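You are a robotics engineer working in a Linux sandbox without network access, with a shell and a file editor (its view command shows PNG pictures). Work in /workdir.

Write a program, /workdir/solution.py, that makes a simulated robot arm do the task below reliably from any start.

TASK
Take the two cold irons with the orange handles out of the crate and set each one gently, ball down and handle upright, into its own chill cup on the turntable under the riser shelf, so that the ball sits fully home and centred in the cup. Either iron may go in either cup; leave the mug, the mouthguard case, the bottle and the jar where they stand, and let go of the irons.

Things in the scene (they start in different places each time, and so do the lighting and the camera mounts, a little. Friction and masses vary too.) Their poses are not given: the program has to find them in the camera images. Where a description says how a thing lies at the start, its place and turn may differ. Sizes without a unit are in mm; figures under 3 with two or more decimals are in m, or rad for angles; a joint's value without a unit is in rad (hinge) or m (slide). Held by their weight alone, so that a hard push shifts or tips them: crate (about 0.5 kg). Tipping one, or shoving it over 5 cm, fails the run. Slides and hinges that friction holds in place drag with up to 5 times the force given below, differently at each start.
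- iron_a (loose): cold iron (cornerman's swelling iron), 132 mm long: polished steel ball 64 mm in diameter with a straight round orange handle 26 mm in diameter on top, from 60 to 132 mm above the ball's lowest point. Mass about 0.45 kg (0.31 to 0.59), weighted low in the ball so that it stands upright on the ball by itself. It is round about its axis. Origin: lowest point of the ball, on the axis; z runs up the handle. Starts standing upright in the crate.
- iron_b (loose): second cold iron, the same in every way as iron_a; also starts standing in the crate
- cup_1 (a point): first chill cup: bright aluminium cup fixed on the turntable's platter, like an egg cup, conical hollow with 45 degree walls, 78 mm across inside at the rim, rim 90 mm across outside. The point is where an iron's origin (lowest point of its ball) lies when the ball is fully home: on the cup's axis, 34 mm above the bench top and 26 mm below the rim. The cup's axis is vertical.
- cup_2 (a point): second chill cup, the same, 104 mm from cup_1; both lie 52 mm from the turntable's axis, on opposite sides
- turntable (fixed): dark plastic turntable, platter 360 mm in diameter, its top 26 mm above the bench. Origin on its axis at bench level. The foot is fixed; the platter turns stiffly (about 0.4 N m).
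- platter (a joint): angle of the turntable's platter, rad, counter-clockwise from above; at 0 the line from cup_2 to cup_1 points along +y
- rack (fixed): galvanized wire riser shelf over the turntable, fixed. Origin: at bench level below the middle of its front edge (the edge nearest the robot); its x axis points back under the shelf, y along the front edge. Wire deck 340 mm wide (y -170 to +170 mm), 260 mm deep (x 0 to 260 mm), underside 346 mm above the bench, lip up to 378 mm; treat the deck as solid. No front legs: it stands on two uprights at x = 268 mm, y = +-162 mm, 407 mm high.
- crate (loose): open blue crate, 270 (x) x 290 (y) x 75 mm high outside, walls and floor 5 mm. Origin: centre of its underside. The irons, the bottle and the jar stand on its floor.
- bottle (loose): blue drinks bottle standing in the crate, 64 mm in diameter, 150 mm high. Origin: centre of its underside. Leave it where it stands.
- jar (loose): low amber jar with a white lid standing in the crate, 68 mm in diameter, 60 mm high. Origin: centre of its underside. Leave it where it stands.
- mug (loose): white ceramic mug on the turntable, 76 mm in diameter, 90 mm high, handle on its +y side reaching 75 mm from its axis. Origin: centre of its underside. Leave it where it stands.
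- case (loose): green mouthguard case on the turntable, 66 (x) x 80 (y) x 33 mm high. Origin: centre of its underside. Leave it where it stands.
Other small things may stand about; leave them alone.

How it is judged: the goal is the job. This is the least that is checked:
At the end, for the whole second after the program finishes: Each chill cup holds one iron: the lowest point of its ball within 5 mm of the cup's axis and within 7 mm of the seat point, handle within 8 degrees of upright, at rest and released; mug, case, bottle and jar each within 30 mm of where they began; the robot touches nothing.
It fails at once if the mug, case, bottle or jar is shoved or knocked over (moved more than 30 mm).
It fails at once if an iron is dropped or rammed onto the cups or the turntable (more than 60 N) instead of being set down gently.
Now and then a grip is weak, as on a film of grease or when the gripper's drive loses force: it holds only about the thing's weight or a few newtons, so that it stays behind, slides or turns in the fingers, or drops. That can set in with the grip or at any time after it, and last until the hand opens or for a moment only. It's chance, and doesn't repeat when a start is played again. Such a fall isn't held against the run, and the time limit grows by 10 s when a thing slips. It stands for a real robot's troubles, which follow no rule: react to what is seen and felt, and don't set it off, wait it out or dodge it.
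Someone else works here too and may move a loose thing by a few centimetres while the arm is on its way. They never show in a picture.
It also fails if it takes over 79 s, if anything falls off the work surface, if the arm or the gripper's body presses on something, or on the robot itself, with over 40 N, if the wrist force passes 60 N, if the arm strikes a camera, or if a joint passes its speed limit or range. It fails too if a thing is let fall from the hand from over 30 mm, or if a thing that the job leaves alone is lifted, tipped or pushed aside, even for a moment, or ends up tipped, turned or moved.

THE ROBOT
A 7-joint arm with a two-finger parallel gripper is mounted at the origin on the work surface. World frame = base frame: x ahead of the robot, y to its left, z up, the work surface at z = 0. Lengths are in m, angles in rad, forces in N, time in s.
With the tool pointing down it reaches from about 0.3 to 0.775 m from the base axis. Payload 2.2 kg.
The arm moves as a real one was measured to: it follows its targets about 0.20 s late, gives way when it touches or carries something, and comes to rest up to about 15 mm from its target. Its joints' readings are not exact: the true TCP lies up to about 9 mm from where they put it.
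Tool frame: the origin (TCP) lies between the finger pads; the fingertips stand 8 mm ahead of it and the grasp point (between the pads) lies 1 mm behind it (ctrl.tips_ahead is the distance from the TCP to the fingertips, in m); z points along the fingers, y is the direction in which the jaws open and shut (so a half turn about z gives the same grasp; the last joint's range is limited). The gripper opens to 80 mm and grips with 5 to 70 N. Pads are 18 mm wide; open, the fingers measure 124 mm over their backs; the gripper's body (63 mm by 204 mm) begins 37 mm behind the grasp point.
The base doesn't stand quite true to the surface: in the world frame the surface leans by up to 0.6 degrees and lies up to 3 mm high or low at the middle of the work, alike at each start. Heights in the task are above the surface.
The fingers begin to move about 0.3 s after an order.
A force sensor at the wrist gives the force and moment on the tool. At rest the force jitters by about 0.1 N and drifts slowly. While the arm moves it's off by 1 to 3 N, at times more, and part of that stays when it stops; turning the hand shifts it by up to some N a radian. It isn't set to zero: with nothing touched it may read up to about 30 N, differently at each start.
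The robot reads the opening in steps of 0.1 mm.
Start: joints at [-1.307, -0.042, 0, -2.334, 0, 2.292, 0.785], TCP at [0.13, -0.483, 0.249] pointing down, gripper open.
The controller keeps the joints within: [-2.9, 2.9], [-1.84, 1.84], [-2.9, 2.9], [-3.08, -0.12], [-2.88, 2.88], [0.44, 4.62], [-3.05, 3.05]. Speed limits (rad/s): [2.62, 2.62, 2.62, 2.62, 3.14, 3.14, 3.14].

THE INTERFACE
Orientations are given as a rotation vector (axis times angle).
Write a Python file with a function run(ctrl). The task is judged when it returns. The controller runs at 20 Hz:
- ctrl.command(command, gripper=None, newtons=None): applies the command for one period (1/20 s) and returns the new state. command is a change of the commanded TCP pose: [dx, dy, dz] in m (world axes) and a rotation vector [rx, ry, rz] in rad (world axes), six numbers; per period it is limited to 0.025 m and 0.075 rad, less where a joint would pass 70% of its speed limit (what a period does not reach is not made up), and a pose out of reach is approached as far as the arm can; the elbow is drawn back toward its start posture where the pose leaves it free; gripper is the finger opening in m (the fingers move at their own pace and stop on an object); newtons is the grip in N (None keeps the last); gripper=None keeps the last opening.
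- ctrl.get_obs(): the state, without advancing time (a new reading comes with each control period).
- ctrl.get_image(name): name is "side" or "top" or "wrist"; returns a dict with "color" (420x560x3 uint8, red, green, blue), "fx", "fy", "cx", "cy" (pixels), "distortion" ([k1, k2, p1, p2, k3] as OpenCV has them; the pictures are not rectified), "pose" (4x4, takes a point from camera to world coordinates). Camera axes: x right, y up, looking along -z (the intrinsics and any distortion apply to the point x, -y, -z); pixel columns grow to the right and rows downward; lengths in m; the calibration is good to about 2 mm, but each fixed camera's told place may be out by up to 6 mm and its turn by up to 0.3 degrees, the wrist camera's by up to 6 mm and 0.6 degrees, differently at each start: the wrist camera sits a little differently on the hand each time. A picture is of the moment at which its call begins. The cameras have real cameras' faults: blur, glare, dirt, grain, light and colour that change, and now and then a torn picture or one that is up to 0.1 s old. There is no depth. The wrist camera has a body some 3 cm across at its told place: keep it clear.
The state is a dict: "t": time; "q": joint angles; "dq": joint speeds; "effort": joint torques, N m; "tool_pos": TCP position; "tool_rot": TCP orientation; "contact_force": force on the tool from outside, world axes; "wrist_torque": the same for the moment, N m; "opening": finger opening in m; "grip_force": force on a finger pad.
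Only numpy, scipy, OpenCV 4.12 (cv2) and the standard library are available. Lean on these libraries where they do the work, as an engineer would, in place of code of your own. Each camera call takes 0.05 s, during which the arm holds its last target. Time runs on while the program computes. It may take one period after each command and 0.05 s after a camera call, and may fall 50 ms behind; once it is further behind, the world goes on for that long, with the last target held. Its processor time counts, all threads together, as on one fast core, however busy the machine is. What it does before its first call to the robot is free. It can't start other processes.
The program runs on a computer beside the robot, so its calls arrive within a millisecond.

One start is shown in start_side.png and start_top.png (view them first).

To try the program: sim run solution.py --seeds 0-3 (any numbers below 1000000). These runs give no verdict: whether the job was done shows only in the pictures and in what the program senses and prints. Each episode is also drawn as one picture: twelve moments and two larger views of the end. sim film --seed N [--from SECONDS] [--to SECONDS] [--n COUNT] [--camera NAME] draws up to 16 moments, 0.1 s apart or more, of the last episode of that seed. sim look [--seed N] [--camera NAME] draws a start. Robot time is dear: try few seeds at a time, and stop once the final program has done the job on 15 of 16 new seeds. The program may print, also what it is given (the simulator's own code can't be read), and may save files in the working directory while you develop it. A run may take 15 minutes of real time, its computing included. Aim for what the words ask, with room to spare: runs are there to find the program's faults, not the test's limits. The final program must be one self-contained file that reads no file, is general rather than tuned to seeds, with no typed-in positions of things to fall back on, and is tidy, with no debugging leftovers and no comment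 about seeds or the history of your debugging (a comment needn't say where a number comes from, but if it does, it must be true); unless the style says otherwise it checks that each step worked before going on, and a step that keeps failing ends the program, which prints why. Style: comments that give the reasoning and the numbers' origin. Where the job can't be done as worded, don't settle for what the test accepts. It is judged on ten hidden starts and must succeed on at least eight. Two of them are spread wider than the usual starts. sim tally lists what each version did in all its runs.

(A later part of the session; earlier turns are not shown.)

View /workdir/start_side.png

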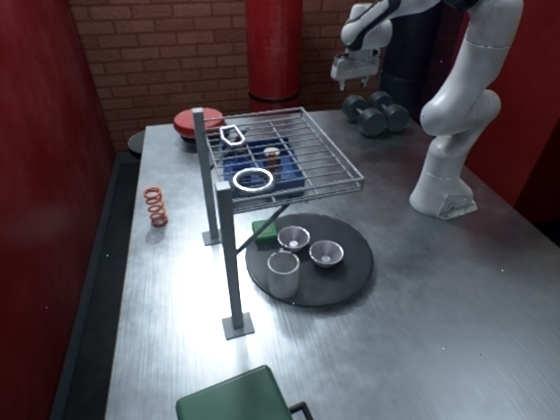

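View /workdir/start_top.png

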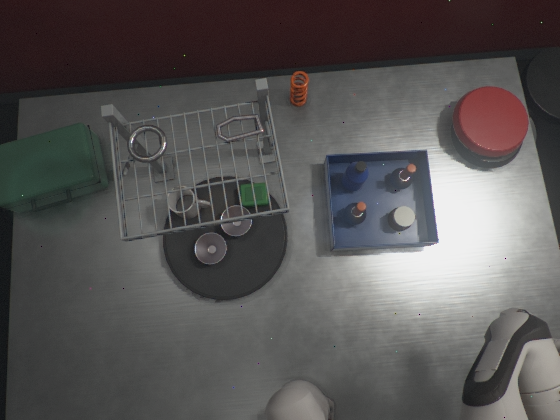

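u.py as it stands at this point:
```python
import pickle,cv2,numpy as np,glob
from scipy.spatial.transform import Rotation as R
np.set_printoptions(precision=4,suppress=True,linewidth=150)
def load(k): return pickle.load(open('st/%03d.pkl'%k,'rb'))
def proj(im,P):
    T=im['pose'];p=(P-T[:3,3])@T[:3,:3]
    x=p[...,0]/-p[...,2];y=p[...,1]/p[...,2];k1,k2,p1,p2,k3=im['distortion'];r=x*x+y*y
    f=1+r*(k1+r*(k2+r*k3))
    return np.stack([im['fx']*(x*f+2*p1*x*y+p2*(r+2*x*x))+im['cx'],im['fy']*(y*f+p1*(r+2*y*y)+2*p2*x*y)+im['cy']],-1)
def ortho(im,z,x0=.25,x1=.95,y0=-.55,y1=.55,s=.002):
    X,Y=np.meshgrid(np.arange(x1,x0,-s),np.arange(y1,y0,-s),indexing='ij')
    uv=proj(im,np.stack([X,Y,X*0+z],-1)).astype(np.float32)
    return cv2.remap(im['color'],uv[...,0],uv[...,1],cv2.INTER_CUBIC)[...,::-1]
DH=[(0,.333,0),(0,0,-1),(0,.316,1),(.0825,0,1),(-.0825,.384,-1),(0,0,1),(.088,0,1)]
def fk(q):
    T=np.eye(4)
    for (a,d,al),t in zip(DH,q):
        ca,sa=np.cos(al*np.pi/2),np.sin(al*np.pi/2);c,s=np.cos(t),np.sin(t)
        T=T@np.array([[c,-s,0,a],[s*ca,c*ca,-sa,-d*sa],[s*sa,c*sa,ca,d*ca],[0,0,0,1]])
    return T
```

```bash
cd /workdir; cat > solution.py <<'E'
"""Move two cold irons from a crate into the chill cups under a riser shelf.

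With the tool pointing down the wrist stands higher than the shelf, so the hand
holds the upright handle with its fingers tilted forward, jaws level.  An iron is
round, so the hand may turn about the vertical between crate and cup, but the
tilt must stay.  If no tilt suits both ends, the iron is stood on the open bench
and taken again.

The fixed cameras give the layout, the wrist camera the last millimetres, and the
force sensor brings the ball home in the cone.  Units are m, rad, N and s.  A
"pose" is the array [x, y, z, yaw, tilt] of the TCP.
"""
import itertools
from collections import deque, namedtuple

import cv2
import numpy as np
from scipy import ndimage, optimize
from scipy.spatial.transform import Rotation

cv2.setNumThreads(1)  # the time of all threads is charged, so more of them gain nothing

UP = np.array([0.0, 0.0, 1.0])
PERIOD = 0.05

# Sizes from the task description.
BALL_R, IRON_WEIGHT = 0.032, 4.4
CUP_R, CUP_RIM_Z, CUP_SEAT_Z, CUP_ORBIT = 0.045, 0.060, 0.034, 0.052
PLATTER_R, PLATTER_Z, MUG_TOP = 0.180, 0.026, 0.116
RACK_DEPTH, RACK_HALF_WIDTH, RACK_UNDERSIDE, RACK_LIP, RACK_TOP = 0.260, 0.170, 0.346, 0.378, 0.407
CRATE_HALF, CRATE_Z, CRATE_FLOOR = np.array([0.135, 0.145]), 0.075, 0.005
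BOTTLE_R, BOTTLE_TOP = 0.032, 0.155

# An iron is located by its "top", the centre of the handle's upper outline.  The
# handle is faceted and chamfered, so in wrist pictures that outline measures a
# little less than the stated 13 mm radius and 132 mm height.
HANDLE_R, TOP_HEIGHT = 0.0127, 0.1295

GRIP_DEPTH = 0.020  # below the top: the whole pad bears, and the palm stays 12 mm or more off the handle
GRIP_FORCE = 60.0   # high, so that the iron does not pivot when its ball meets the cone
OPEN = 0.060        # 17 mm of room on either side of the handle, yet slim between its neighbours
WIDE_OPEN = 0.080
EMPTY = 0.018       # jaws closer than this cannot be holding the 26 mm handle
MAX_LEAN = np.radians(4.5)  # 8 degrees are allowed; the rest is left for measuring error


class Failure(Exception):
    """The job cannot go on."""


class Setback(Exception):
    """A step did not work, the hand is empty, and another try makes sense."""


class IronLost(Setback):
    """An iron is no longer where it was thought to be."""


class Bump(Setback):
    """The arm met something unexpected and has backed off."""


# ---------------------------------------------------------------- geometry

def heading(yaw):
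    return np.stack([np.cos(yaw), np.sin(yaw), np.zeros_like(yaw)], -1)


def azimuth(point):
    return np.arctan2(point[..., 1], point[..., 0])


def flat_distance(a, b):
    return np.linalg.norm(a[..., :2] - b[..., :2], axis=-1)


def about_z(yaw):
    return Rotation.from_rotvec(yaw * UP).as_matrix()


def transform(rotation, shift):
    frame = np.eye(4)
    frame[:3, :3], frame[:3, 3] = rotation, shift
    return frame


def tool_frame(state):
    return transform(Rotation.from_rotvec(state["tool_rot"]).as_matrix(), state["tool_pos"])


def tool_rotation(pose):
    """Fingers tilted from straight down toward the yaw; tool x (the camera's side) is uppermost."""
    ahead, sin, cos = heading(pose[..., 3]), np.sin(pose[..., 4:]), np.cos(pose[..., 4:])
    return np.stack([cos * ahead + sin * UP, heading(pose[..., 3] - np.pi / 2), sin * ahead - cos * UP], -1)


def shifted(pose, ahead=0.0, up=0.0):
    return np.r_[pose[:3] + ahead * heading(pose[3]) + up * UP, pose[3:]]


def backed_off(grip_pose):
    """Where the hand waits before a grip and after a release: fingertips over 25 mm above
    the handle, and far enough back for the camera to see its top over them."""
    return shifted(grip_pose, -0.06 * np.sin(grip_pose[4]), 0.06)


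class Placement(namedtuple("Placement", "origin yaw")):
    """Where a thing stands on the bench."""

    def local(self, points):
        """Bench-plane coordinates of world points in the thing's own frame."""
        return (points[..., :2] - self.origin[:2]) @ about_z(self.yaw)[:2, :2]


# ---------------------------------------------------------------- pictures

class Picture:
    """A colour image with its calibration."""

    def __init__(self, shot):
        self.rgb = np.float32(shot["color"])
        self.pose = np.array(shot["pose"])
        self.focal = np.array([shot["fx"], shot["fy"]])
        self.centre = np.array([shot["cx"], shot["cy"]])
        self.distortion = shot["distortion"]

    def project(self, points):
        """Pixels of world points.  (cv2.projectPoints also builds a Jacobian: too slow for whole maps.)"""
        local = (points - self.pose[:3, 3]) @ self.pose[:3, :3]
        depth = np.maximum(-local[..., 2], 1e-3)
        # The lens polynomial means nothing far outside the field of view.
        x, y = np.clip(local[..., 0] / depth, -1, 1), np.clip(-local[..., 1] / depth, -1, 1)
        k1, k2, p1, p2, k3 = self.distortion
        r2 = x * x + y * y
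        gain = 1 + r2 * (k1 + r2 * (k2 + r2 * k3))
        bent = np.stack([x * gain + 2 * p1 * x * y + p2 * (r2 + 2 * x * x),
                         y * gain + 2 * p2 * x * y + p1 * (r2 + 2 * y * y)], -1)
        return bent * self.focal + self.centre

    def sample(self, channel, points):
        """Values of a channel at a 2-D array of world points; zero outside the picture."""
        return cv2.remap(channel, np.float32(self.project(points)), None, cv2.INTER_LINEAR)

    def log_grey(self, blur):
        """Steps in log brightness do not depend on the exposure; the offset damps grain in the dark."""
        return np.log(cv2.GaussianBlur(cv2.cvtColor(self.rgb, cv2.COLOR_RGB2GRAY), (0, 0), blur) + 10)

    def balanced(self):
        """Red, green and blue, with the light's tint taken from the greyish pixels (mostly bench)."""
        sparse = self.rgb[::6, ::6].reshape(-1, 3) + 1
        level = sparse.mean(1)
        greyish = (np.ptp(sparse, axis=1) < 0.3 * level) & (sparse.max(1) < 245) & (level > 30)
        tint = np.median((sparse / level[:, None])[greyish], axis=0) if greyish.sum() > 600 else np.ones(3)
        return cv2.split(cv2.GaussianBlur(self.rgb, (0, 0), 0.8) / np.float32(tint))

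    def blueness(self):
        red, _, blue = self.balanced()
        return (blue - red) / (blue + red + 16)

    def orangeness(self):
        """About 0.3 on a handle; near zero on grey, red and yellow."""
        red, green, blue = self.balanced()
        return np.maximum(np.minimum(red - green, 1.5 * (green - blue)) / (red + 20), 0)


class Grid:
    """Bird's-eye cells.  A picture resampled at a known height shows things at that
    height in their true place and size, so that plain templates find them."""

    def __init__(self, centre, half, step):
        self.step = step
        axes = [c + step * np.arange(-round(h / step), round(h / step) + 1) for c, h in zip(centre, half)]
        self.xy = np.stack(np.meshgrid(*axes, indexing="ij"), -1)

    def view(self, picture, channel, z):
        return picture.sample(channel, np.dstack([self.xy, np.full(self.xy.shape[:2], z)]))

    def offsets(self, reach):
        return Grid((0, 0), (reach, reach), self.step).xy

    def peak(self, score):
        index = np.unravel_index(np.argmax(score), score.shape)
        return np.append(self.xy[index], 0.0), float(score[index])

    @staticmethod
    def mean_over(view, shape):
        return cv2.filter2D(view, -1, np.float32(shape / shape.sum()))

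    def disc_mean(self, view, outer, inner=-1.0):
        radius = np.linalg.norm(self.offsets(outer), axis=-1)
        return self.mean_over(view, (radius <= outer) & (radius > inner))

    def rim_score(self, view, radius):
        """Share of a circle about each cell across which the view darkens outward."""
        slope = unit_slope(view)
        offsets = self.offsets(radius + 2 * self.step)
        distance = np.linalg.norm(offsets, axis=-1) + 1e-9
        band = np.exp(-0.5 * ((distance - radius) / (0.7 * self.step)) ** 2)
        inward = np.float32(-offsets * (band / band.sum() / distance)[..., None])
        return sum(cv2.filter2D(slope[..., i], -1, inward[..., i]) for i in range(2))


def unit_slope(image):
    """Gradient (rows, columns), of length near 1 at any real edge, so that glare cannot outvote shape."""
    slope = np.stack(np.gradient(image), -1)
    return slope / (np.linalg.norm(slope, axis=-1, keepdims=True) + 0.05)


# Everything the arm can reach in front of it.
BENCH = Grid((0.50, 0.0), (0.34, 0.60), 0.004)


def find_cups(top):
    """Rim centres of two bright discs lying opposite each other on a dark one."""
    grey = top.log_grey(0.7)
    platter = -BENCH.rim_score(BENCH.view(top, grey, PLATTER_Z), PLATTER_R)
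    platter = cv2.dilate(platter, np.ones((3, 3)))  # one cell of slack between the two heights
    cup = BENCH.rim_score(BENCH.view(top, grey, CUP_RIM_Z), CUP_R)
    fits = []
    for angle in np.radians(np.arange(0, 180, 4)):
        arms = np.outer([1, -1], CUP_ORBIT * heading(angle))
        pair = sum(cv2.warpAffine(cup, np.float32([[1, 0, y], [0, 1, x]]), cup.shape[::-1])
                   for x, y, _ in arms / BENCH.step)
        axis, score = BENCH.peak(platter + pair)
        fits.append((score, axis + arms + CUP_RIM_Z * UP))
    score, cups = max(fits, key=lambda fit: fit[0])
    if score < 0.9:  # three clean circles give about 2
        raise Failure("the turntable and its cups are not to be seen")
    return list(cups)


def find_rack(pictures, axis):
    """The shelf's frame: thin bright lines at two heights, with no more wires outside them."""
    grid, origins = Grid(axis[:2], (0.52, 0.52), 0.004), Grid(axis[:2], (0.10, 0.10), 0.004)
    view = 0
    for picture in pictures:
        wires = np.minimum(cv2.morphologyEx(picture.log_grey(0.6), cv2.MORPH_TOPHAT, np.ones((7, 7))), 0.3)
        view = view + grid.view(picture, wires, RACK_UNDERSIDE + 0.004) + grid.view(picture, wires, RACK_LIP - 0.003)
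    size = len(origins.xy)

    def along_frame(yaw, grown):
        signs = np.array([[-1, -1], [-1, 1], [1, 1], [1, -1]])
        corners = signs * [RACK_DEPTH / 2 + grown, RACK_HALF_WIDTH + grown] + [RACK_DEPTH / 2, 0]
        points = np.linspace(corners, np.roll(corners, 1, 0), 20, endpoint=False).reshape(-1, 2)
        cells = np.int32(np.rint((origins.xy[0, 0] + points @ about_z(yaw)[:2, :2].T - grid.xy[0, 0]) / grid.step))
        return sum(view[i:i + size, j:j + size] for i, j in cells) / len(cells)

    # The front edge faces the robot.  A fit that is one wire (28 mm) off has the true frame outside it.
    fits = [(*origins.peak(along_frame(yaw, 0) - 0.7 * along_frame(yaw, 0.028)), yaw)
            for yaw in azimuth(axis) + np.radians(np.arange(-70, 70, 1.5))]
    origin, score, yaw = max(fits, key=lambda fit: fit[1])
    if score < 0.15:
        raise Failure("the shelf is not to be seen")
    return Placement(origin, yaw)


def find_crate(top):
    """A rectangle that is blue just inside its edge and not just outside."""
    grid = Grid(BENCH.xy.mean((0, 1)), np.ptp(BENCH.xy, axis=(0, 1)) / 2, 0.008)
    view = np.clip(grid.view(top, top.blueness(), CRATE_Z), 0, 0.2)
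    fits = []
    for yaw in np.radians(np.arange(-90, 90, 4)):
        beyond = (np.abs(grid.offsets(0.24) @ about_z(yaw)[:2, :2]) - CRATE_HALF).max(-1)
        inside, outside = (grid.mean_over(view, np.abs(beyond - middle) < 0.015) for middle in (-0.015, 0.015))
        fits.append((*grid.peak(inside - outside), yaw))
    origin, score, yaw = max(fits, key=lambda fit: fit[1])
    if score < 0.03:
        raise Failure("the crate is not to be seen")
    return Placement(origin, yaw)


def find_handles(picture):
    """Places of slim upright orange things, clearest first."""
    orange = picture.orangeness()
    # These heights cut the handle whether the iron stands on the bench or in a cup.
    views = [BENCH.view(picture, orange, z) for z in (0.095, 0.110, 0.125)]
    score = BENCH.disc_mean(sum(views) / 3, 0.010) - BENCH.disc_mean(views[1], 0.045, 0.030)
    places = []
    for _ in range(10):
        place, strength = BENCH.peak(score)
        if strength < 0.04:
            break
        places.append(place)
        score[flat_distance(BENCH.xy, place) < 0.055] = 0  # two balls cannot stand closer
    return places


def bottle_score(picture, grid):
    """High where a black cap sits on a body of deeper blue than the crate."""
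    blue = np.maximum(picture.blueness(), 0)
    at_cap = grid.view(picture, blue, BOTTLE_TOP)
    cap = grid.disc_mean(at_cap, 0.026, 0.018) - grid.disc_mean(at_cap, 0.012)
    # The crate's green lies a third of the way from its red to its blue, the bottle's much nearer the red.
    red, green, deep = picture.balanced()
    violet = np.clip((deep - green) / np.maximum(deep - red, 12) - 0.7, 0, 0.2)
    body = sum(grid.disc_mean(grid.view(picture, violet, z), 0.029, 0.018) for z in (0.06, 0.10))
    return cap + body


def bench_clutter(top):
    """Strength of the sharpest edge within 8 cm of each bench cell; bare bench has none."""
    view = cv2.GaussianBlur(BENCH.view(top, top.log_grey(1.5), 0.03), (0, 0), 1.0)
    return cv2.dilate(np.hypot(*np.gradient(view)), cv2.getStructuringElement(cv2.MORPH_ELLIPSE, (41, 41)))


# ---------------------------------------------------------------- wrist camera

# Measured in wrist pictures: the inner corner of a fingertip's silhouette in the tool
# frame (y is half the opening), and the left tip's outline from that corner in pixels.
TIP_CORNER = np.array([0.0060, 0.0, 0.0065])
TIP_OUTLINE = np.array([(-38, 0), (-1, 0), (3, 12), (-1, 21), (5, 28), (7, 40), (4, 55)], float)


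def calibrate_wrist(picture, state):
    """Correction to the wrist camera's told pose, from where the open fingertips appear."""
    tool, told = tool_frame(state), picture.pose
    corners = (TIP_CORNER + np.outer([-0.5, 0.5], [0, state["opening"], 0])) @ tool[:3, :3].T + tool[:3, 3]
    slope = unit_slope(picture.log_grey(1.2))[..., ::-1]
    shifts = Grid((0, 0), (36, 36), 1).xy.reshape(-1, 2)  # 6 mm and 0.6 degrees make under 36 pixels
    seen = []
    for expected, mirror in zip(picture.project(corners), ([1, 1], [-1, 1])):
        votes = []
        for a, b in zip(TIP_OUTLINE, TIP_OUTLINE[1:]):
            length = np.linalg.norm(b - a)
            outward = np.array([b[1] - a[1], a[0] - b[0]]) / length * mirror
            for point in np.linspace(a, b, int(length / 2)) * mirror:
                column, row = np.int32(np.rint(expected + point + shifts)).T
                votes.append(slope[np.minimum(row, len(slope) - 1), column] @ outward)
        score = np.mean(votes, 0)
        if score.max() < 0.4:
            raise Failure("the wrist camera does not see the fingertips")
        seen.append(expected + shifts[np.argmax(score)])

    def mount(x):
        return transform(Rotation.from_rotvec(x[3:]).as_matrix(), x[:3])

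    def misfit(x):
        # Two points leave the pose open; the spread of the stated errors (limit / sqrt 3) settles the rest.
        picture.pose = told @ mount(x)
        return np.r_[(picture.project(corners) - seen).ravel(), x[:3] / 0.0035, x[3:] / 0.006]

    return mount(optimize.least_squares(misfit, np.zeros(6), x_scale=0.005).x)


SPOKES = heading(np.radians(np.arange(0, 360, 5)))


def fit_rim(picture, channel, centre, radius, min_fall, spokes=SPOKES):
    """Centre of a level circle across which the channel falls outward, or None.
    The apparent size gives the distance along the line of sight."""
    eye = picture.pose[:3, 3]
    for reach in (0.006, 0.004, 0.003):
        radii = radius + np.linspace(-reach, reach, 49)
        profile = picture.sample(channel, centre + spokes[:, None] * radii[:, None])
        span = round(0.0008 / (radii[1] - radii[0]))  # a blurred edge is some 1.6 mm wide
        fall = profile[:, :-2 * span] - profile[:, 2 * span:]
        edge = centre + spokes * radii[span + np.argmax(fall, 1), None]
        pixels = picture.project(edge)
        in_view = ((pixels > 6) & (pixels < np.array(channel.shape[::-1]) - 7)).all(1)
        points = edge[in_view & (fall.max(1) > min_fall), :2]
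        if len(points) < 20:
            return None
        fit = optimize.least_squares(lambda x: np.linalg.norm(points - x[:2], axis=1) - x[2], [*centre[:2], radius],
                                     loss="cauchy", f_scale=0.0004, x_scale=radius, max_nfev=15)
        centre = eye + (np.append(fit.x[:2], centre[2]) - eye) * radius / fit.x[2]
    return centre if np.sum(np.abs(fit.fun) < 0.0007) >= 20 else None


def measure_top(picture, guess, reach):
    """Top of the handle that is within reach of the guess, or None."""
    orange = picture.orangeness()
    grid = Grid(guess[:2], (reach + 0.022, reach + 0.022), 0.0015)
    view = grid.view(picture, orange, guess[2])
    # The top is the handle's widest part in the picture, and has the least orange around it.
    score = grid.disc_mean(view, 0.012) - 0.7 * grid.disc_mean(view, 0.021, 0.015)
    centre, strength = grid.peak(np.where(flat_distance(grid.xy, guess) < reach, score, 0))
    if strength < 0.03:
        return None
    centre[2] = guess[2]
    # Between the tangents from the camera's foot the outline is the shaft's, not the top's.
    to_eye = (picture.pose[:3, 3] - centre) * [1, 1, 0]
    spokes = SPOKES[SPOKES @ to_eye < HANDLE_R + 0.05 * np.linalg.norm(to_eye)]
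    top = fit_rim(picture, orange, centre, HANDLE_R, 0.25 * strength, spokes)
    return top if top is not None and abs(top[2] - guess[2]) < 0.035 else None


def measure_cup(picture, guess):
    """Centre of the cup's rim near the guess, or None."""
    grey = picture.log_grey(1.0)
    grid = Grid(guess[:2], (0.08, 0.08), 0.002)
    score = grid.rim_score(grid.view(picture, grey, guess[2]), CUP_R)
    # The guess may be out by the top camera's error (12 mm at most) plus the arm's (9 mm).
    centre, _ = grid.peak(np.where(flat_distance(grid.xy, guess) < 0.025, score, -1))
    rim = fit_rim(picture, grey, centre + guess[2] * UP, CUP_R, 0.15)
    return rim if rim is not None and abs(rim[2] - CUP_RIM_Z) < 0.02 else None


# ---------------------------------------------------------------- arm model

# Franka's modified DH table (a, d, twist in quarter turns), which reproduces the
# reported TCP with this flange-to-tool transform.
LINKS = [(0, 0.333, 0), (0, 0, -1), (0, 0.316, 1), (0.0825, 0, 1), (-0.0825, 0.384, -1), (0, 0, 1), (0.088, 0, 1)]
FLANGE_TO_TOOL = transform(about_z(-np.pi / 4), 0.2112 * UP)
Q_LOW = np.array([-2.9, -1.84, -2.9, -3.08, -2.88, 0.44, -3.05])
Q_HIGH = np.array([2.9, 1.84, 2.9, -0.6, 2.88, 4.62, 3.05])  # joint 4 stops short of the straight arm at -0.47
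# The controller cuts a step short at 70% of the speed limits; plan for half.
Q_SPEED = 0.5 * np.array([2.62, 2.62, 2.62, 2.62, 3.14, 3.14, 3.14])
TURN_SPEED = 1.1
# Rate (1/s) at which the controller draws each joint to its start value, fitted to logged motion.
ELBOW_PULL = 0.6 * np.array([0, 1, 1, 1, 1, 1, 0])

# The moving parts as spheres (x, y, z, radius) in their link's frame.  The forearm's and
# wrist's were checked against pictures of the arm; the hand's follow the description.
FOREARM = [(0, 0.035, 0, 0.055), (0, 0.080, 0, 0.052), (0, 0.085, -0.07, 0.042), (0, 0.06, -0.14, 0.05),
           (0, 0, -0.21, 0.062), (0, 0, -0.29, 0.062), (0, 0, -0.38, 0.08)]
WRIST = [(0, 0, 0.005, 0.055), (0.045, 0.015, 0, 0.055), (0.088, 0.043, 0, 0.053), (0.088, 0, 0, 0.05),
         (0.088, -0.035, 0, 0.048)]
HAND = ([(0, 0, -0.145, 0.047), (0, 0, -0.118, 0.047), (0, 0.055, -0.125, 0.032)]
        + [(0.0646, 0, -0.0839, 0.022)]  # camera
        + [(x, y, z, 0.012) for x in (-0.0205, 0.0205) for y in np.linspace(-0.091, 0.091, 9)
           for z in (-0.049, -0.071, -0.093)]
        + [(0, y, -0.049, 0.012) for y in np.linspace(-0.091, 0.091, 9)]
        + [(0, y, z, 0.012) for y in (-0.040, 0.040) for z in (-0.002, -0.024)])  # fingers at OPEN
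BODY = [(4, np.array(FOREARM)), (5, np.array(WRIST)), (7, np.array(HAND))]


def link_frames(q):
    """Frames of the seven links and the tool for a batch of postures."""
    frames, frame = [], np.eye(4)
    for (a, d, twist), angle in zip(LINKS, q.T):
        level = 1 - abs(twist)
        link = np.array([[1, 0, 0, a], [0, level, -twist, -d * twist], [0, twist, level, d * level], [0, 0, 0, 1]])
        turn = np.tile(np.eye(4), (len(q), 1, 1))
        turn[:, 0, 0] = turn[:, 1, 1] = np.cos(angle)
        turn[:, 1, 0], turn[:, 0, 1] = np.sin(angle), -np.sin(angle)
        frame = frame @ link @ turn
        frames.append(frame)
    return np.stack(frames + [frame @ FLANGE_TO_TOOL], 1)


def leg_times(paths, speed, postures=None):
    """Time for each leg of a path, within the speed, turning and joint limits."""
    legs = np.diff(paths, axis=-2)
    times = np.maximum(np.linalg.norm(legs[..., :3], axis=-1) / speed,
                       np.linalg.norm(legs[..., 3:], axis=-1) / TURN_SPEED)
    if postures is not None:
        times = np.maximum(times, (np.abs(np.diff(postures, axis=-2)) / Q_SPEED).max(-1))
    return times + 1e-4


def predict(paths, q, q_rest):
    """Postures and link frames that the controller will pass through along each path."""
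    q = np.tile(q, (len(paths), 1))
    frames = link_frames(q)
    times = np.pad(leg_times(paths, 0.25), ((0, 0), (1, 0)))
    track = []
    for poses, time in zip(paths.swapaxes(0, 1), times.T):
        wanted = tool_rotation(poses)
        for pull in (np.minimum(time, 0.5)[:, None] * ELBOW_PULL * (q_rest - q), 0 * q):
            axes, tool = frames[:, :7, :3, 2], frames[:, 7, :3]
            jacobian = np.concatenate([np.cross(axes, tool[:, None, :, 3] - frames[:, :7, :3, 3]), axes], 2)
            turn = 0.5 * np.cross(tool[:, :, :3], wanted, axis=1).sum(2)  # small-angle rotation vector
            error = np.hstack([poses[:, :3] - tool[:, :, 3], turn]) - np.einsum("nji,nj->ni", jacobian, pull)
            damped = jacobian.swapaxes(1, 2) @ jacobian + 1e-4 * np.eye(6)
            q = q + pull + np.clip(jacobian @ np.linalg.solve(damped, error[..., None]), -0.5, 0.5)[..., 0]
            frames = link_frames(q)
        track.append((q, frames))
    return [np.stack(part, 1) for part in zip(*track)]


def arcs(start, ends, bends, count):
    """Bezier paths, in cylindrical coordinates about the base.  A bend (lift, pull, lift, pull)
    raises the two inner control points and draws them toward the base."""
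    ends, bends = np.atleast_2d(ends), np.atleast_2d(bends)
    a, b = (np.column_stack([np.hypot(p[:, 0], p[:, 1]), azimuth(p), p[:, 2:]]) for p in (start[None], ends))
    away = np.array([[0, 0, 1, 0, 0], [-1, 0, 0, 0, 0]])
    s = np.linspace(0, 1, count)[:, None, None]
    path = ((1 - s) ** 3 * a + 3 * s * (1 - s) ** 2 * (a + bends[:, :2] @ away)
            + 3 * s ** 2 * (1 - s) * (b + bends[:, 2:] @ away) + s ** 3 * b).swapaxes(0, 1)
    path[..., :2] = path[..., :1] * heading(path[..., 1])[..., :2]
    return path


# ---------------------------------------------------------------- scene and planning

def solid_distance(*beyond):
    """Signed distance to a solid, from how far a point lies beyond each pair of its faces."""
    return np.sqrt(sum(np.maximum(b, 0) ** 2 for b in beyond)) + np.minimum(np.maximum.reduce(beyond), 0)


def post(centre, radius, top):
    x, y, radius, top = np.float32([*centre[:2], radius, top])
    return lambda p: solid_distance(np.sqrt((p[0] - x) ** 2 + (p[1] - y) ** 2) - radius, p[2] - top)


def box(placement, *spans):
    x, y, cos, sin = np.float32([*placement.origin[:2], np.cos(placement.yaw), np.sin(placement.yaw)])

    def distance(p):
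        local = (cos * (p[0] - x) + sin * (p[1] - y), cos * (p[1] - y) - sin * (p[0] - x), p[2])
        return solid_distance(*(np.maximum(float(low) - v, v - float(high)) for v, (low, high) in zip(local, spans)))
    return distance


class Iron:
    def __init__(self, top):
        self.top = top
        self.cup = None       # index of the cup it sits in
        self.checked = False  # seen to be home and upright there


class Scene:
    """What is known of the layout."""

    def __init__(self, top, side):
        self.cups = find_cups(top)
        self.axis = np.mean(self.cups, 0)
        self.rack = find_rack([top, side], self.axis)
        # The deeper cup is filled first, so that the hand never has to reach over a seated iron.
        self.cups.sort(key=lambda cup: -self.rack.local(cup)[0])
        self.crate = find_crate(top)
        self.clutter = bench_clutter(top)
        handles = find_handles(top)
        self.decoys = [place for place in handles if not self.in_crate(place)]
        self.irons = [Iron(self.standing_top(place)) for place in handles if self.in_crate(place)][:2]
        if len(self.irons) < 2:
            raise Failure("two irons are not to be seen in the crate")
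        self.crate_grid = Grid(self.crate.origin[:2], (0.22, 0.22), 0.003)
        self.bottle_hint = bottle_score(top, self.crate_grid)
        self.bottle = self.place_bottle(self.bottle_hint)

    def in_crate(self, place):
        return (np.abs(self.crate.local(place)) < CRATE_HALF).all(-1)

    def cup_under(self, place):
        return next((i for i, cup in enumerate(self.cups) if flat_distance(place, cup) < 0.04), None)

    def standing_top(self, place):
        """Top of an iron that stands upright at this place."""
        floor = (CRATE_FLOOR if self.in_crate(place) else CUP_SEAT_Z if self.cup_under(place) is not None
                 else PLATTER_Z if flat_distance(place, self.axis) < PLATTER_R else 0.0)
        return np.append(place[:2], floor + TOP_HEIGHT)

    def place_bottle(self, score):
        cells = self.crate_grid.xy
        free = (np.abs(self.crate.local(cells)) < CRATE_HALF - 0.015).all(-1)
        for iron in self.irons:
            free &= flat_distance(cells, iron.top) > 0.058
        return self.crate_grid.peak(np.where(free, score, -1))[0]

    def update_crate(self, picture):
        """Take in a wrist picture from above the crate."""
        places = [p for p in find_handles(picture) if flat_distance(p, self.crate.origin) < 0.19]
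        irons = [iron for iron in self.irons if self.in_crate(iron.top)]
        if len(places) < len(irons):
            raise IronLost("an iron is missing from the crate")
        for iron, place in zip(irons, places):
            iron.top = np.append(place[:2], CRATE_FLOOR + TOP_HEIGHT)
        self.bottle = self.place_bottle(bottle_score(picture, self.crate_grid) + 0.5 * self.bottle_hint)

    def solids(self, without):
        """Distance functions of everything to keep clear of, but for one iron."""
        width, behind_axis = RACK_HALF_WIDTH + 0.01, self.rack.local(self.axis)[0] + 0.035
        found = [
            post(self.bottle, BOTTLE_R, BOTTLE_TOP),
            box(self.crate, *np.outer(CRATE_HALF, [-1, 1]), (-1, CRATE_Z)),
            post(self.axis, CUP_ORBIT + CUP_R, CUP_RIM_Z),
            # The mug and the case stand behind the cups: that part of the platter is kept out of whole.
            box(self.rack, (behind_axis, RACK_DEPTH), (-width, width), (-1, MUG_TOP)),
            box(self.rack, (-0.005, RACK_DEPTH + 0.03), (-width, width), (RACK_UNDERSIDE, RACK_TOP))]
        for side in (-1, 1):  # the uprights, and their braces that reach forward to the middle of the deck
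            found.append(box(self.rack, (0.10, RACK_DEPTH + 0.03), side * 0.162 + np.array([-0.015, 0.015]), (-1, RACK_TOP)))
        for iron in self.irons:
            if iron is not without:
                found += [post(iron.top, 0.013, iron.top[2] + 0.003), post(iron.top, BALL_R, iron.top[2] - 0.065)]
        return found


# Room is weighed against time.  The errors of cameras and arm add up to about 12 mm, so
# 30 mm of room are free of charge, and 15 mm cost nearly as much as a second grip.
AMPLE_ROOM, LEAST_ROOM, REGRIP_TIME = 0.030, 0.005, 11.0


def crowding_cost(room):
    return 8.0 * (np.maximum(AMPLE_ROOM - room, 0) / 0.015) ** 2


class Planner:
    """Chooses grips and routes by running batches of candidates through the arm model."""

    TILTS = np.radians([20, 27, 34, 40, 45, 50, 55])
    CARRY_Z = CRATE_Z + 0.025 + TOP_HEIGHT - GRIP_DEPTH  # the ball passes 25 mm over the crate's wall

    def __init__(self, scene, arm):
        self.scene, self.arm = scene, arm
        self.q_rest = np.array(arm.state["q"])

    def room(self, paths, postures, frames, without, loaded=False):
        """Clearance by path, sample and hazard."""
        centres = np.concatenate([frames[:, :, link, :3, :3] @ part[:, :3].T + frames[:, :, link, :3, 3:]
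                                  for link, part in BODY], -1)
        radii = np.concatenate([part[:, 3] for _, part in BODY])
        if loaded:
            ball = paths[..., :3] - (TOP_HEIGHT - GRIP_DEPTH - BALL_R) * UP
            centres, radii = np.concatenate([centres, ball[..., None]], -1), np.append(radii, BALL_R)
        points, radii = np.float32(np.moveaxis(centres, -2, 0), order="C"), np.float32(radii)
        rooms = [(solid(points) - radii).min(-1) for solid in self.scene.solids(without)]
        # Unknown things on the bench are taken to be 10 cm high; the wrist may swing out over them.
        links = len(FOREARM) + len(WRIST)
        rooms.append((points[2] - radii)[..., :links].min(-1) - 0.10)
        rooms.append((post((0, 0), 0.09, 0.40)(points) - radii).min(-1))  # the robot's own column
        # Nearness to a joint limit and failure to reach count as lack of room too.
        rooms.append(0.2 * np.minimum(postures - Q_LOW, Q_HIGH - postures).min(-1))
        rooms.append(AMPLE_ROOM + 0.005 - np.linalg.norm(frames[:, :, 7, :3, 3] - paths[..., :3], axis=-1))
        return np.stack(rooms, -1)

    def route(self, goal, speed, held=None):
        """The best of a family of arcs to the goal, and the time for each of its legs."""
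        bends = [a + b for a, b in itertools.product([(0, 0), (0.07, 0), (0.2, 0), (0, 0.13), (0.1, 0.13), (0.1, 0.26)],
                                                     repeat=2)]
        paths = arcs(self.arm.pose, goal, bends, 28)
        postures, frames = predict(paths, self.arm.state["q"], self.q_rest)
        room = self.room(paths, postures, frames, held, loaded=held is not None)
        times = leg_times(paths, speed, postures)
        cost = times.sum(1) + crowding_cost(room).sum(2).mean(1) * 4 + crowding_cost(room[:, 3:-3].min((1, 2)))
        if held is not None:
            cost += 15 * paths[..., 2].max(1)  # carry low: should the grip fail, the fall is short
        # The two ends are given; the way between must not be tighter than LEAST_ROOM or than they are.
        needed = np.minimum(LEAST_ROOM, room[:, [0, -1]].min(1, keepdims=True) - 0.003)
        cost[(room < needed).any((1, 2))] = np.inf
        best = np.argmin(cost)
        if np.isinf(cost[best]):
            raise Failure("there is no clear way to %s" % np.round(goal, 2))
        return paths[best], times[best]

    def costs(self, moves, iron):
        """Cost of each short move, given as key poses, if the arm goes there from where it is."""
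        moves = np.array(moves)
        keys = moves.shape[1]
        paths = np.concatenate([arcs(self.arm.pose, moves[:, 0], np.zeros(4), 10), moves], 1)
        postures, frames = predict(paths, self.arm.state["q"], self.q_rest)
        room = self.room(moves, postures[:, -keys:], frames[:, -keys:], iron).min(1)
        sideways = np.abs(moves[:, 0, 3] - azimuth(moves[:, 0]))
        return np.where(room.min(1) < LEAST_ROOM, np.inf, crowding_cost(room).sum(1) + 1.2 * sideways)

    def best_by_tilt(self, top, yaws, tilts, key_poses, iron):
        """For each tilt, the cost of the best yaw for a grip on a handle with this top, and that grip."""
        grips = np.array([[*(top - GRIP_DEPTH * UP), yaw, tilt] for tilt in tilts for yaw in yaws])
        cost = self.costs([key_poses(grip) for grip in grips], iron).reshape(len(tilts), -1)
        return cost.min(1), grips.reshape(len(tilts), -1, 5)[np.arange(len(tilts)), cost.argmin(1)]

    def open_grips(self, top, tilts, iron, step=15):
        """Grips on an iron that is lifted straight up, or set straight down, from any side."""
        yaws = azimuth(top) + np.radians(np.arange(-105, 106, step))
        return self.best_by_tilt(top, yaws, tilts, lambda grip: [backed_off(grip), grip, self.lifted(grip)], iron)

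    def cup_grips(self, cup, tilts, iron):
        """Grips on an iron in this cup, which is reached from the shelf's front."""
        top = self.scene.cups[cup] + (CUP_SEAT_Z - CUP_RIM_Z + TOP_HEIGHT) * UP
        yaws = self.scene.rack.yaw + np.radians(np.arange(-48, 49, 12))
        return self.best_by_tilt(top, yaws, tilts, lambda grip: [
            self.before_cup(grip), self.over_cup(grip), grip, backed_off(grip)], iron)

    def lifted(self, grip):
        return np.r_[grip[:2], self.CARRY_Z, grip[3:]]

    @staticmethod
    def over_cup(seat):
        return shifted(seat, up=CUP_RIM_Z - CUP_SEAT_Z + 0.012)  # the ball clears the rim by 12 mm

    @staticmethod
    def before_cup(seat):
        # From 70 mm back the camera sees most of the rim past the handle.  The cup's
        # height is not yet measured here, hence the extra 16 mm.
        return shifted(Planner.over_cup(seat), -0.07, 0.016)

    def choose(self, cup):
        """The next iron, its grip, and the pose in which to let go of it on the bench (None: go to the cup)."""
        loose = [iron for iron in self.scene.irons if iron.cup is None]
        placing, _ = self.cup_grips(cup, self.TILTS, None)
        if np.isinf(placing.min()):
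            raise Failure("the hand cannot reach the cup")
        options = []
        for iron in loose:
            picking, grips = self.open_grips(iron.top, self.TILTS, iron)
            for cost, regrip in ((picking + placing, False), (picking + placing.min() + REGRIP_TIME, True)):
                options.append((cost.min(), iron, grips[cost.argmin()], regrip))
        cost, iron, grip, regrip = min(options, key=lambda option: option[0])
        if np.isinf(cost):
            raise Failure("the hand cannot reach an iron")
        return iron, grip, self.resting_pose(iron, grip[4], self.TILTS[placing.argmin()]) if regrip else None

    def resting_pose(self, iron, tilt, next_tilt):
        """A pose that stands the iron on bare bench, where it can be taken again with another tilt."""
        scene, cells = self.scene, BENCH.xy
        outside = np.linalg.norm(np.maximum(np.abs(scene.crate.local(cells)) - CRATE_HALF, 0), axis=-1)
        radius = np.linalg.norm(cells, axis=-1)
        # Balls may rock and the crate may have been moved; the radii are those in which the hand tilts freely.
        free = ((outside > 0.08) & (flat_distance(cells, scene.axis) > PLATTER_R + 0.07)
                & (radius > 0.38) & (radius < 0.62) & (scene.rack.local(cells)[..., 0] < 0))
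        detour = flat_distance(cells, iron.top) + flat_distance(cells, scene.axis)
        merit = np.where(free, -6 * detour - 100 * np.maximum(scene.clutter - 0.04, 0), -np.inf)
        options = []
        for _ in range(6):
            place, value = BENCH.peak(merit)
            merit[flat_distance(cells, place) < 0.07] = -np.inf
            cost, grips = self.open_grips(place + TOP_HEIGHT * UP, [tilt, next_tilt], iron, step=21)
            options.append((cost.sum() + abs(grips[0, 3] - grips[1, 3]) - value, grips[0]))
        cost, pose = min(options, key=lambda option: option[0])
        if np.isinf(cost):
            raise Failure("there is no free place on the bench for a second grip")
        return pose


# ---------------------------------------------------------------- motion

class Arm:
    """Follows poses.  The arm is soft (about 450 N/m, measured) and its joints stick, so a
    trim on the command integrates the error between where it is and where it is due."""

    def __init__(self, ctrl):
        self.ctrl, self.state = ctrl, ctrl.get_obs()
        self.sent = tool_frame(self.state)
        self.pose = np.r_[self.state["tool_pos"], azimuth(self.sent[:3, 0]), 0.0]
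        self.recent = deque([self.pose] * 5, maxlen=5)
        self.forces = deque([self.state["contact_force"]] * 3, maxlen=3)
        self.trim, self.error = np.zeros(6), np.zeros(6)
        self.holding = False

    @property
    def position(self):
        return self.state["tool_pos"]

    @property
    def force(self):
        return np.median(self.forces, 0)

    def step(self, pose, opening=None):
        """One control period."""
        self.pose = pose
        target = transform(Rotation.from_rotvec(self.trim[3:]).as_matrix() @ tool_rotation(pose), pose[:3] + self.trim[:3])
        turn = Rotation.from_matrix(target[:3, :3] @ self.sent[:3, :3].T).as_rotvec()
        self.state = self.ctrl.command(np.r_[target[:3, 3] - self.sent[:3, 3], turn], opening, GRIP_FORCE)
        self.sent = target
        self.forces.append(self.state["contact_force"])
        # The last five poses average to the one of four periods (the arm's lag) before the next.
        due = np.mean(self.recent, 0)
        speed = np.linalg.norm(pose[:3] - self.recent[-1][:3]) / PERIOD
        self.recent.append(pose)
        turn = Rotation.from_matrix(tool_rotation(due) @ tool_frame(self.state)[:3, :3].T).as_rotvec()
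        self.error = np.r_[due[:3] - self.position, turn]
        # A gain of 0.18 a period is well damped for that lag; at speed the error is mostly lag, so less.
        limit = np.repeat([0.04, 0.15], 3)
        self.trim = np.clip(self.trim + 0.18 / (1 + speed / 0.1) * self.error, -limit, limit)
        if self.holding and self.state["opening"] < EMPTY:
            self.holding = False
            raise IronLost("the iron has slipped from the fingers")

    def follow(self, path, times, max_force):
        """Run along a path with 0.4 s ramps; on meeting more than max_force, go back a little and raise Bump."""
        clock = np.r_[0, np.cumsum(times)]
        ticks = np.clip(np.arange(-4, clock[-1] / PERIOD + 6) * PERIOD, 0, clock[-1])
        ticks = ndimage.uniform_filter1d(ticks, 9, mode="nearest")[1:]
        poses = np.column_stack([np.interp(ticks, clock, column) for column in path.T])
        zero = self.force
        for i, pose in enumerate(poses):
            self.step(pose)
            if np.linalg.norm(self.force - zero) > max_force:
                for earlier in poses[max(i - 20, 0):i][::-1]:
                    self.step(earlier)
                self.settle()
                raise Bump("the arm touched something")

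    def move(self, pose, speed, max_force=10.0):
        """A short straight move.  The sensor is off by up to 3 N in motion, at times more."""
        path = np.array([self.pose, pose])
        self.follow(path, leg_times(path, speed), max_force)

    def settle(self, tolerance=0.004, patience=1.0):
        """Hold the pose until the arm is still and within tolerance (1 mm counts as 0.4 degrees)."""
        for i in range(round(patience / PERIOD)):
            before = self.position
            self.step(self.pose)
            near = np.linalg.norm(self.error[:3]) < tolerance and np.linalg.norm(self.error[3:]) < 7 * tolerance
            if i >= 3 and near and np.linalg.norm(self.position - before) < 0.0004:
                return

    def set_jaws(self, opening):
        """Move the fingers and wait for them: they start 0.3 s late and then cover 5 mm a period."""
        for i in range(30):
            before, trim = self.state["opening"], self.trim
            self.step(self.pose, opening)
            self.trim = trim  # do not fight what the fingers push against
            now = self.state["opening"]
            if abs(now - opening) < 0.002 or (i > 9 and abs(now - before) < 0.0002):
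                return

    def press(self, zero, load, floor):
        """Bear down with this load while yielding sideways, but not below the floor height."""
        calm = 0
        for _ in range(50):
            excess = self.force - zero - load * UP
            if self.position[2] < floor and excess[2] < 0:  # the handle is sliding up through the fingers
                break
            # The command moves by 0.35 mm/N, which at 450 N/m is a loop gain of 0.16 a period.
            command = self.sent[:3, 3] + np.clip(0.00035 * excess, -0.0015, 0.0015)
            here = np.r_[self.position, self.pose[3:]]
            self.recent.extend([here] * 5)
            self.trim[:3] = command - self.position
            self.step(here)
            steady = np.linalg.norm(excess[:2]) < 0.8 and abs(excess[2]) < 1.2
            calm = calm + 1 if steady and np.linalg.norm(self.error[3:]) < 0.02 else 0
            if calm >= 3:
                break


# ---------------------------------------------------------------- the job

class Job:
    ROUNDS = 12  # a clean job takes two to four

    def __init__(self, ctrl):
        self.ctrl, self.arm = ctrl, Arm(ctrl)
        self.mount = calibrate_wrist(self.still_picture("wrist"), self.arm.state)
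        self.scene = Scene(self.still_picture("top"), self.still_picture("side"))
        self.planner = Planner(self.scene, self.arm)
        self.crate_known = False

    def say(self, text):
        print("%5.1f s  %s" % (self.ctrl.get_obs()["t"], text))

    # Seeing

    def still_picture(self, camera):
        """The median of three pictures, which drops a torn one and some grain."""
        shots = [self.ctrl.get_image(camera) for _ in range(3)]
        a, b, c = (shot["color"] for shot in shots)
        return Picture({**shots[1], "color": np.maximum(np.minimum(a, b), np.minimum(np.maximum(a, b), c))})

    def wrist_picture(self, still=False):
        picture = self.still_picture("wrist") if still else Picture(self.ctrl.get_image("wrist"))
        picture.pose = picture.pose @ self.mount
        return picture

    def look(self, measure, tries=5):
        """The mean of two wrist measurements that agree, which a torn or stale picture does not; or None."""
        seen = []
        for _ in range(tries):
            value = measure(self.wrist_picture())
            if value is not None:
                for earlier in seen:
                    if flat_distance(value, earlier) < 0.0015 and abs(value[2] - earlier[2]) < 0.004:
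                        return (value + earlier) / 2
                seen.append(value)
        return None

    def top_in_hand(self):
        """The held handle's top relative to the TCP, or None."""
        def measure(picture):
            position = self.ctrl.get_obs()["tool_pos"]
            top = measure_top(picture, position + GRIP_DEPTH * UP, 0.018)
            return None if top is None else top - position
        return self.look(measure, tries=4)

    def travel(self, pose, held=None):
        path, times = self.planner.route(pose, 0.45 if held is None else 0.30, held)
        self.arm.follow(path, times, max_force=16.0)
        self.arm.settle(0.006)

    def survey_crate(self):
        """Look straight down into the crate: things may have been moved since the first pictures."""
        centre = self.scene.crate.origin
        # The camera is pitched 18 degrees toward the fingers; from 0.4 m up it sees the whole crate over them.
        self.travel(shifted(np.r_[centre[:2], 0.40, azimuth(centre), np.radians(18)], ahead=-0.06))
        self.scene.update_crate(self.wrist_picture(still=True))
        self.crate_known = True

    def search(self):
        """Swing the arm out of the fixed cameras' way and find the irons that are not yet home."""
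        arm, scene = self.arm, self.scene
        side = np.copysign(1.15, arm.position[1])
        arm.step(arm.pose, OPEN)
        self.travel(np.r_[0.48 * heading(side) + 0.32 * UP, side, np.radians(15)])
        home = [iron for iron in scene.irons if iron.checked]
        for camera in ("top", "top", "side"):
            known = scene.decoys + [iron.top for iron in home]
            places = [place for place in find_handles(self.still_picture(camera))
                      if all(flat_distance(place, other) > 0.055 for other in known) and np.hypot(*place[:2]) < 0.8]
            if len(home) + len(places) >= 2:
                scene.irons = home + [Iron(scene.standing_top(place)) for place in places[:2 - len(home)]]
                for iron in scene.irons[len(home):]:
                    iron.cup = scene.cup_under(iron.top)
                self.crate_known = False
                return
        raise Failure("an iron is nowhere to be seen")

    # Handling

    def find_standing(self, iron):
        """Measure an iron from the waiting pose, giving it time to stop if it rocks."""
        for _ in range(3):
            top = self.look(lambda picture: measure_top(picture, iron.top, 0.05))
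            if top is not None:
                return top
            self.arm.settle()
        raise IronLost("the iron is not where it was expected")

    def close_on_handle(self):
        self.arm.set_jaws(0.0)
        if not EMPTY < self.arm.state["opening"] < 0.034:
            self.release()
            raise Setback("the fingers did not close on the handle")
        self.arm.holding = True

    def release(self):
        self.arm.holding = False
        self.arm.set_jaws(OPEN)
        if self.arm.state["opening"] < OPEN - 0.01:
            raise Failure("the gripper does not open")
        self.arm.move(backed_off(self.arm.pose), 0.12)
        self.arm.settle()

    def pick(self, iron, grip):
        arm = self.arm
        arm.step(arm.pose, OPEN)
        self.travel(backed_off(grip))
        expected, iron.top = iron.top, self.find_standing(iron)
        if flat_distance(iron.top, expected) > 0.016:  # more than the sightings differ by
            self.crate_known &= not self.scene.in_crate(iron.top)
            raise Setback("the iron has moved")
        # The last look is from between the fingers: it takes out what is left of the
        # arm's error, and shows whether the iron was moved during the approach.
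        for _ in range(3):
            arm.move(np.r_[iron.top - GRIP_DEPTH * UP, grip[3:]], 0.09)
            arm.settle(0.0025)
            offset = self.top_in_hand()
            if offset is None or np.hypot(*offset[:2]) > 0.014:
                arm.move(backed_off(arm.pose), 0.12)
                raise Setback("the handle is not between the fingers")
            iron.top = arm.position + offset
            if np.linalg.norm(offset - GRIP_DEPTH * UP) < 0.004:
                break
        self.close_on_handle()
        self.lift(offset)

    def lift(self, offset):
        """Lift to carrying height, checking while the fall would be short that the iron comes along."""
        arm, grip = self.arm, self.arm.pose
        try:
            arm.move(shifted(grip, up=0.022), 0.08, max_force=16.0)
            arm.settle(0.008)
            now = self.top_in_hand()
            if arm.state["grip_force"] < 0.5 * GRIP_FORCE or (now is not None and offset[2] - now[2] > 0.004):
                slid = 0.0 if now is None else np.clip(offset[2] - now[2], 0, 0.022)
                arm.move(shifted(grip, up=slid), 0.05, max_force=16.0)
                arm.settle()
                self.release()
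                raise Setback("the grip is weak")
            arm.move(self.planner.lifted(grip), 0.15)
        except IronLost as loss:  # it has dropped back to where it stood
            arm.set_jaws(OPEN)
            raise Setback(loss)

    def set_down(self, top, centring_load=None):
        """Lower the held iron until it stands with its top about here, and let go."""
        arm = self.arm
        offset = self.top_in_hand()
        seat = np.r_[top - (GRIP_DEPTH * UP if offset is None else offset), arm.pose[3:]]
        arm.move(np.r_[seat[:2], arm.pose[2:]], 0.09, max_force=7.0)  # the platter may turn at 8 N
        arm.move(shifted(seat, up=0.012), 0.09)
        arm.settle(0.002)
        zero = arm.force
        # At 20 mm/s the touch is gentle.  The heights may be out by 15 mm.
        while arm.force[2] - zero[2] < 2.0:
            if arm.position[2] < seat[2] - 0.015 or arm.pose[2] < seat[2] - 0.03:
                break
            arm.step(shifted(arm.pose, up=-0.02 * PERIOD))
        floor = arm.position[2] - 0.012
        if centring_load:
            # On the cone's wall the ball pushes the hand sideways; yielding to that slides it home.
            arm.press(zero, centring_load, floor)
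        # With only the iron's weight handed over, nothing springs when the fingers open.
        arm.press(zero, IRON_WEIGHT, floor)
        self.release()

    def seat(self, cup):
        self.set_down(self.scene.cups[cup] + (CUP_SEAT_Z - CUP_RIM_Z + TOP_HEIGHT) * UP, 2 * IRON_WEIGHT)

    def measure_cup(self, cup):
        rim = self.look(lambda picture: measure_cup(picture, self.scene.cups[cup]))
        if rim is not None:
            self.scene.cups[cup] = rim
        return rim is not None

    def place_in_cup(self, iron, cup):
        arm, planner = self.arm, self.planner
        tilt = arm.pose[4]
        for attempt in range(3):
            try:
                _, (seat,) = planner.cup_grips(cup, [tilt], iron)
                # If the rim did not show well, look from further back.
                self.travel(shifted(planner.before_cup(seat), -0.02 * attempt), held=iron)
                if not self.measure_cup(cup):
                    continue
                offset = self.top_in_hand()
                hang = GRIP_DEPTH if offset is None else offset[2]
                seat[:3] = self.scene.cups[cup] + (CUP_SEAT_Z - CUP_RIM_Z + TOP_HEIGHT - hang) * UP
                arm.move(planner.over_cup(seat), 0.08, max_force=7.0)
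                arm.settle()
                iron.cup = cup
                return self.seat(cup)
            except Bump as bump:
                if not arm.holding:
                    raise
                iron.cup = None
                self.say(bump)
        raise Failure("the iron could not be brought to the cup")

    def stand_on_bench(self, iron, pose):
        self.travel(self.planner.lifted(pose), held=iron)
        iron.top = pose[:3] + GRIP_DEPTH * UP
        self.set_down(iron.top)

    def check_cup(self, iron):
        """From the waiting pose at its cup, see that an iron is home and upright, and right it if it leans."""
        arm, cups = self.arm, self.scene.cups
        iron.top = cups[iron.cup] + (CUP_SEAT_Z - CUP_RIM_Z + TOP_HEIGHT) * UP
        iron.top = self.find_standing(iron)
        self.measure_cup(iron.cup)  # if the iron hides too much of the rim, the last measurement stands
        # Left to itself in the cone the ball can only lie at the bottom, so the top's offset is all lean.
        ball = cups[iron.cup] + (CUP_SEAT_Z - CUP_RIM_Z + BALL_R) * UP
        shaft = iron.top - ball
        if abs(np.linalg.norm(shaft) - (TOP_HEIGHT - BALL_R)) > 0.012:
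            raise IronLost("the iron is not in the cup")
        lean = np.arctan2(np.hypot(*shaft[:2]), shaft[2])
        self.say("iron in cup %d leans %.1f degrees" % (iron.cup + 1, np.degrees(lean)))
        iron.checked = lean < MAX_LEAN
        if iron.checked:
            return
        # Closing over the ball rights a sideways lean; a lean along the fingers is taken out by
        # changing the hand's tilt, which is never let below the one that clears the shelf.
        yaw, tilt = arm.pose[3:]
        forward = np.arctan2(shaft @ heading(yaw), shaft[2])
        hold = iron.top - GRIP_DEPTH * shaft / np.linalg.norm(shaft)
        left = heading(yaw + np.pi / 2)
        hold -= np.clip((hold - ball) @ left, -0.015, 0.015) * left
        grip = np.r_[hold, yaw, tilt + max(-forward, 0)]
        arm.step(arm.pose, WIDE_OPEN)
        arm.move(backed_off(grip), 0.09)
        arm.move(grip, 0.09)
        arm.settle(0.003)
        self.close_on_handle()
        upright = ball + (TOP_HEIGHT - BALL_R - GRIP_DEPTH + 0.012) * UP
        arm.move(np.r_[upright, yaw, grip[4] + forward], 0.04, max_force=16.0)
        arm.settle()
        self.seat(iron.cup)

    def advance(self):
        """Do the next thing that the scene calls for."""
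        scene, arm = self.scene, self.arm
        iron = next((iron for iron in scene.irons if iron.cup is not None and not iron.checked), None)
        if iron is not None:
            if flat_distance(arm.pose, scene.cups[iron.cup]) > 0.08:
                cost, grips = self.planner.cup_grips(iron.cup, Planner.TILTS, iron)
                self.travel(backed_off(grips[cost.argmin()]))
            return self.check_cup(iron)
        if not self.crate_known and any(scene.in_crate(iron.top) for iron in scene.irons):
            self.survey_crate()
        cup = min({0, 1} - {iron.cup for iron in scene.irons})
        iron, grip, rest = self.planner.choose(cup)
        self.say("taking the iron at %s, tilt %.0f degrees, to %s" % (
            np.round(iron.top[:2], 3), np.degrees(grip[4]), "cup %d" % (cup + 1) if rest is None else "the bench"))
        self.pick(iron, grip)
        if rest is None:
            self.crate_known = False
            self.place_in_cup(iron, cup)
        else:
            self.stand_on_bench(iron, rest)

    def finish(self):
        for _ in range(self.ROUNDS):
            try:
                self.advance()
            except Setback as setback:
                if self.arm.holding:
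                    raise Failure("%s with an iron in hand" % setback)
                self.say(setback)
                if isinstance(setback, IronLost):
                    self.search()
            if all(iron.checked for iron in self.scene.irons):
                return self.say("both irons are home")
        raise Failure("too many tries")


def run(ctrl):
    try:
        Job(ctrl).finish()
    except (Failure, Setback) as reason:
        print("stopped:", reason)
E
cat > t8.py <<'E'
from u import load,pickle
from solution import *
import solution as S,time
np.set_printoptions(precision=3,suppress=True,linewidth=170)
class A: pass
ims=[]
for k in range(12):
    d=load(k);t=time.process_time();top,side=Picture(d['top']),Picture(d['side'])
    sc=Scene(top,side);t1=time.process_time()-t
    a=A();a.state=dict(d['obs']);a.pose=np.r_[a.state['tool_pos'],-1.307,0]
    pl=Planner(sc,a);c=sc.crate.origin
    def go(goal,held=None):
        p,ts=pl.route(goal,.45,held);q,f=predict(p[None],a.state['q'],pl.q_rest);r=pl.room(p[None],q,f,held,held is not None)
        a.pose=goal;a.state['q']=q[0,-1];return '%.1fs r%.0f(%d) z%.2f'%(ts.sum(),1000*r.min(),r.min((0,1)).argmin(),p[:,2].max())
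    print(k,'scene t',round(t1,2),'rack',np.degrees(sc.rack.yaw).round(),sc.rack.local(sc.axis),'bottle',sc.bottle[:2])
    im=top.rgb[...,::-1].astype(np.uint8).copy()
    def dr(p,c): cv2.polylines(im,[np.int32(top.project(p)*16)],True,c,1,cv2.LINE_AA,4)
    dr(sc.bottle+.155*UP+.016*SPOKES,(0,255,255))
    dr(sc.rack.origin+np.array([[0,-.17,.375],[0,.17,.375],[.26,.17,.375],[.26,-.17,.375]])@about_z(sc.rack.yaw).T,(0,0,255))
    try:
      for cup in (0,1):
        s=go(shifted(np.r_[c[:2],.4,azimuth(c),np.radians(18)],-.06))
        for rep in range(3):
            t=time.process_time();iron,grip,rest=pl.choose(cup);t=time.process_time()-t
            cp=pl.costs([[backed_off(grip),grip,pl.lifted(grip)]],iron)
            t2=time.process_time();s+=' | '+go(backed_off(grip));t2=time.process_time()-t2;go(pl.lifted(grip))
            dr(np.array([grip[:3],grip[:3]-.1*heading(grip[3])]),(0,255,0))
            if rest is None:
                cc,(seat,)=pl.cup_grips(cup,[grip[4]],iron);s+=' | '+go(pl.before_cup(seat),iron);go(backed_off(seat));iron.cup=cup;iron.top=seat[:3]+.02*UP
                print('  cup',cup,'%.2f %.2f'%(t,t2),np.degrees(grip[3:]).round(),cp,np.degrees(seat[3]).round(),cc,s);dr(np.array([seat[:3],seat[:3]-.1*heading(seat[3])]),(255,255,0));break
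            s+=' | '+go(pl.lifted(rest),iron);iron.top=rest[:3]+.02*UP;go(backed_off(rest));print('  bench','%.2f'%t,np.degrees(grip[3:]).round(),cp,rest,s);s='';dr(rest[:3]*[1,1,0]+.032*SPOKES,(255,0,255))
    except Failure as e: print('  FAIL',e)
    ims.append(im)
cv2.imwrite('o.png',np.vstack([np.hstack(ims[k:k+3]) for k in range(0,12,3)]))
log,pics=pickle.load(open('e1.pkl','rb'));L=[]
for n in('at','over'):
  for cam in('side','top'):
    P=Picture(pics[n][cam]);im=cv2.resize(P.rgb[...,::-1].astype(np.uint8),None,fx=3,fy=3,interpolation=cv2.INTER_CUBIC);F=link_frames(pics[n]['obs']['q'][None])[0]
    for l,part in BODY:
        for s in part:
            p=F[l,:3,:3]@s[:3]+F[l,:3,3];z=-((p-P.pose[:3,3])@P.pose[:3,2]);cv2.circle(im,np.int32(P.project(p)*3+1),int(3*P.focal[0]*s[3]/z),(0,255,0) if l==7 else(0,0,255),1)
    L.append(cv2.getRectSubPix(im,(750,650),tuple(P.project(F[6,:3,3])*3)))
cv2.imwrite('o2.png',np.vstack([np.hstack(L[:2]),np.hstack(L[2:])]))
E
OMP_NUM_THREADS=1 python3 t8.py
```

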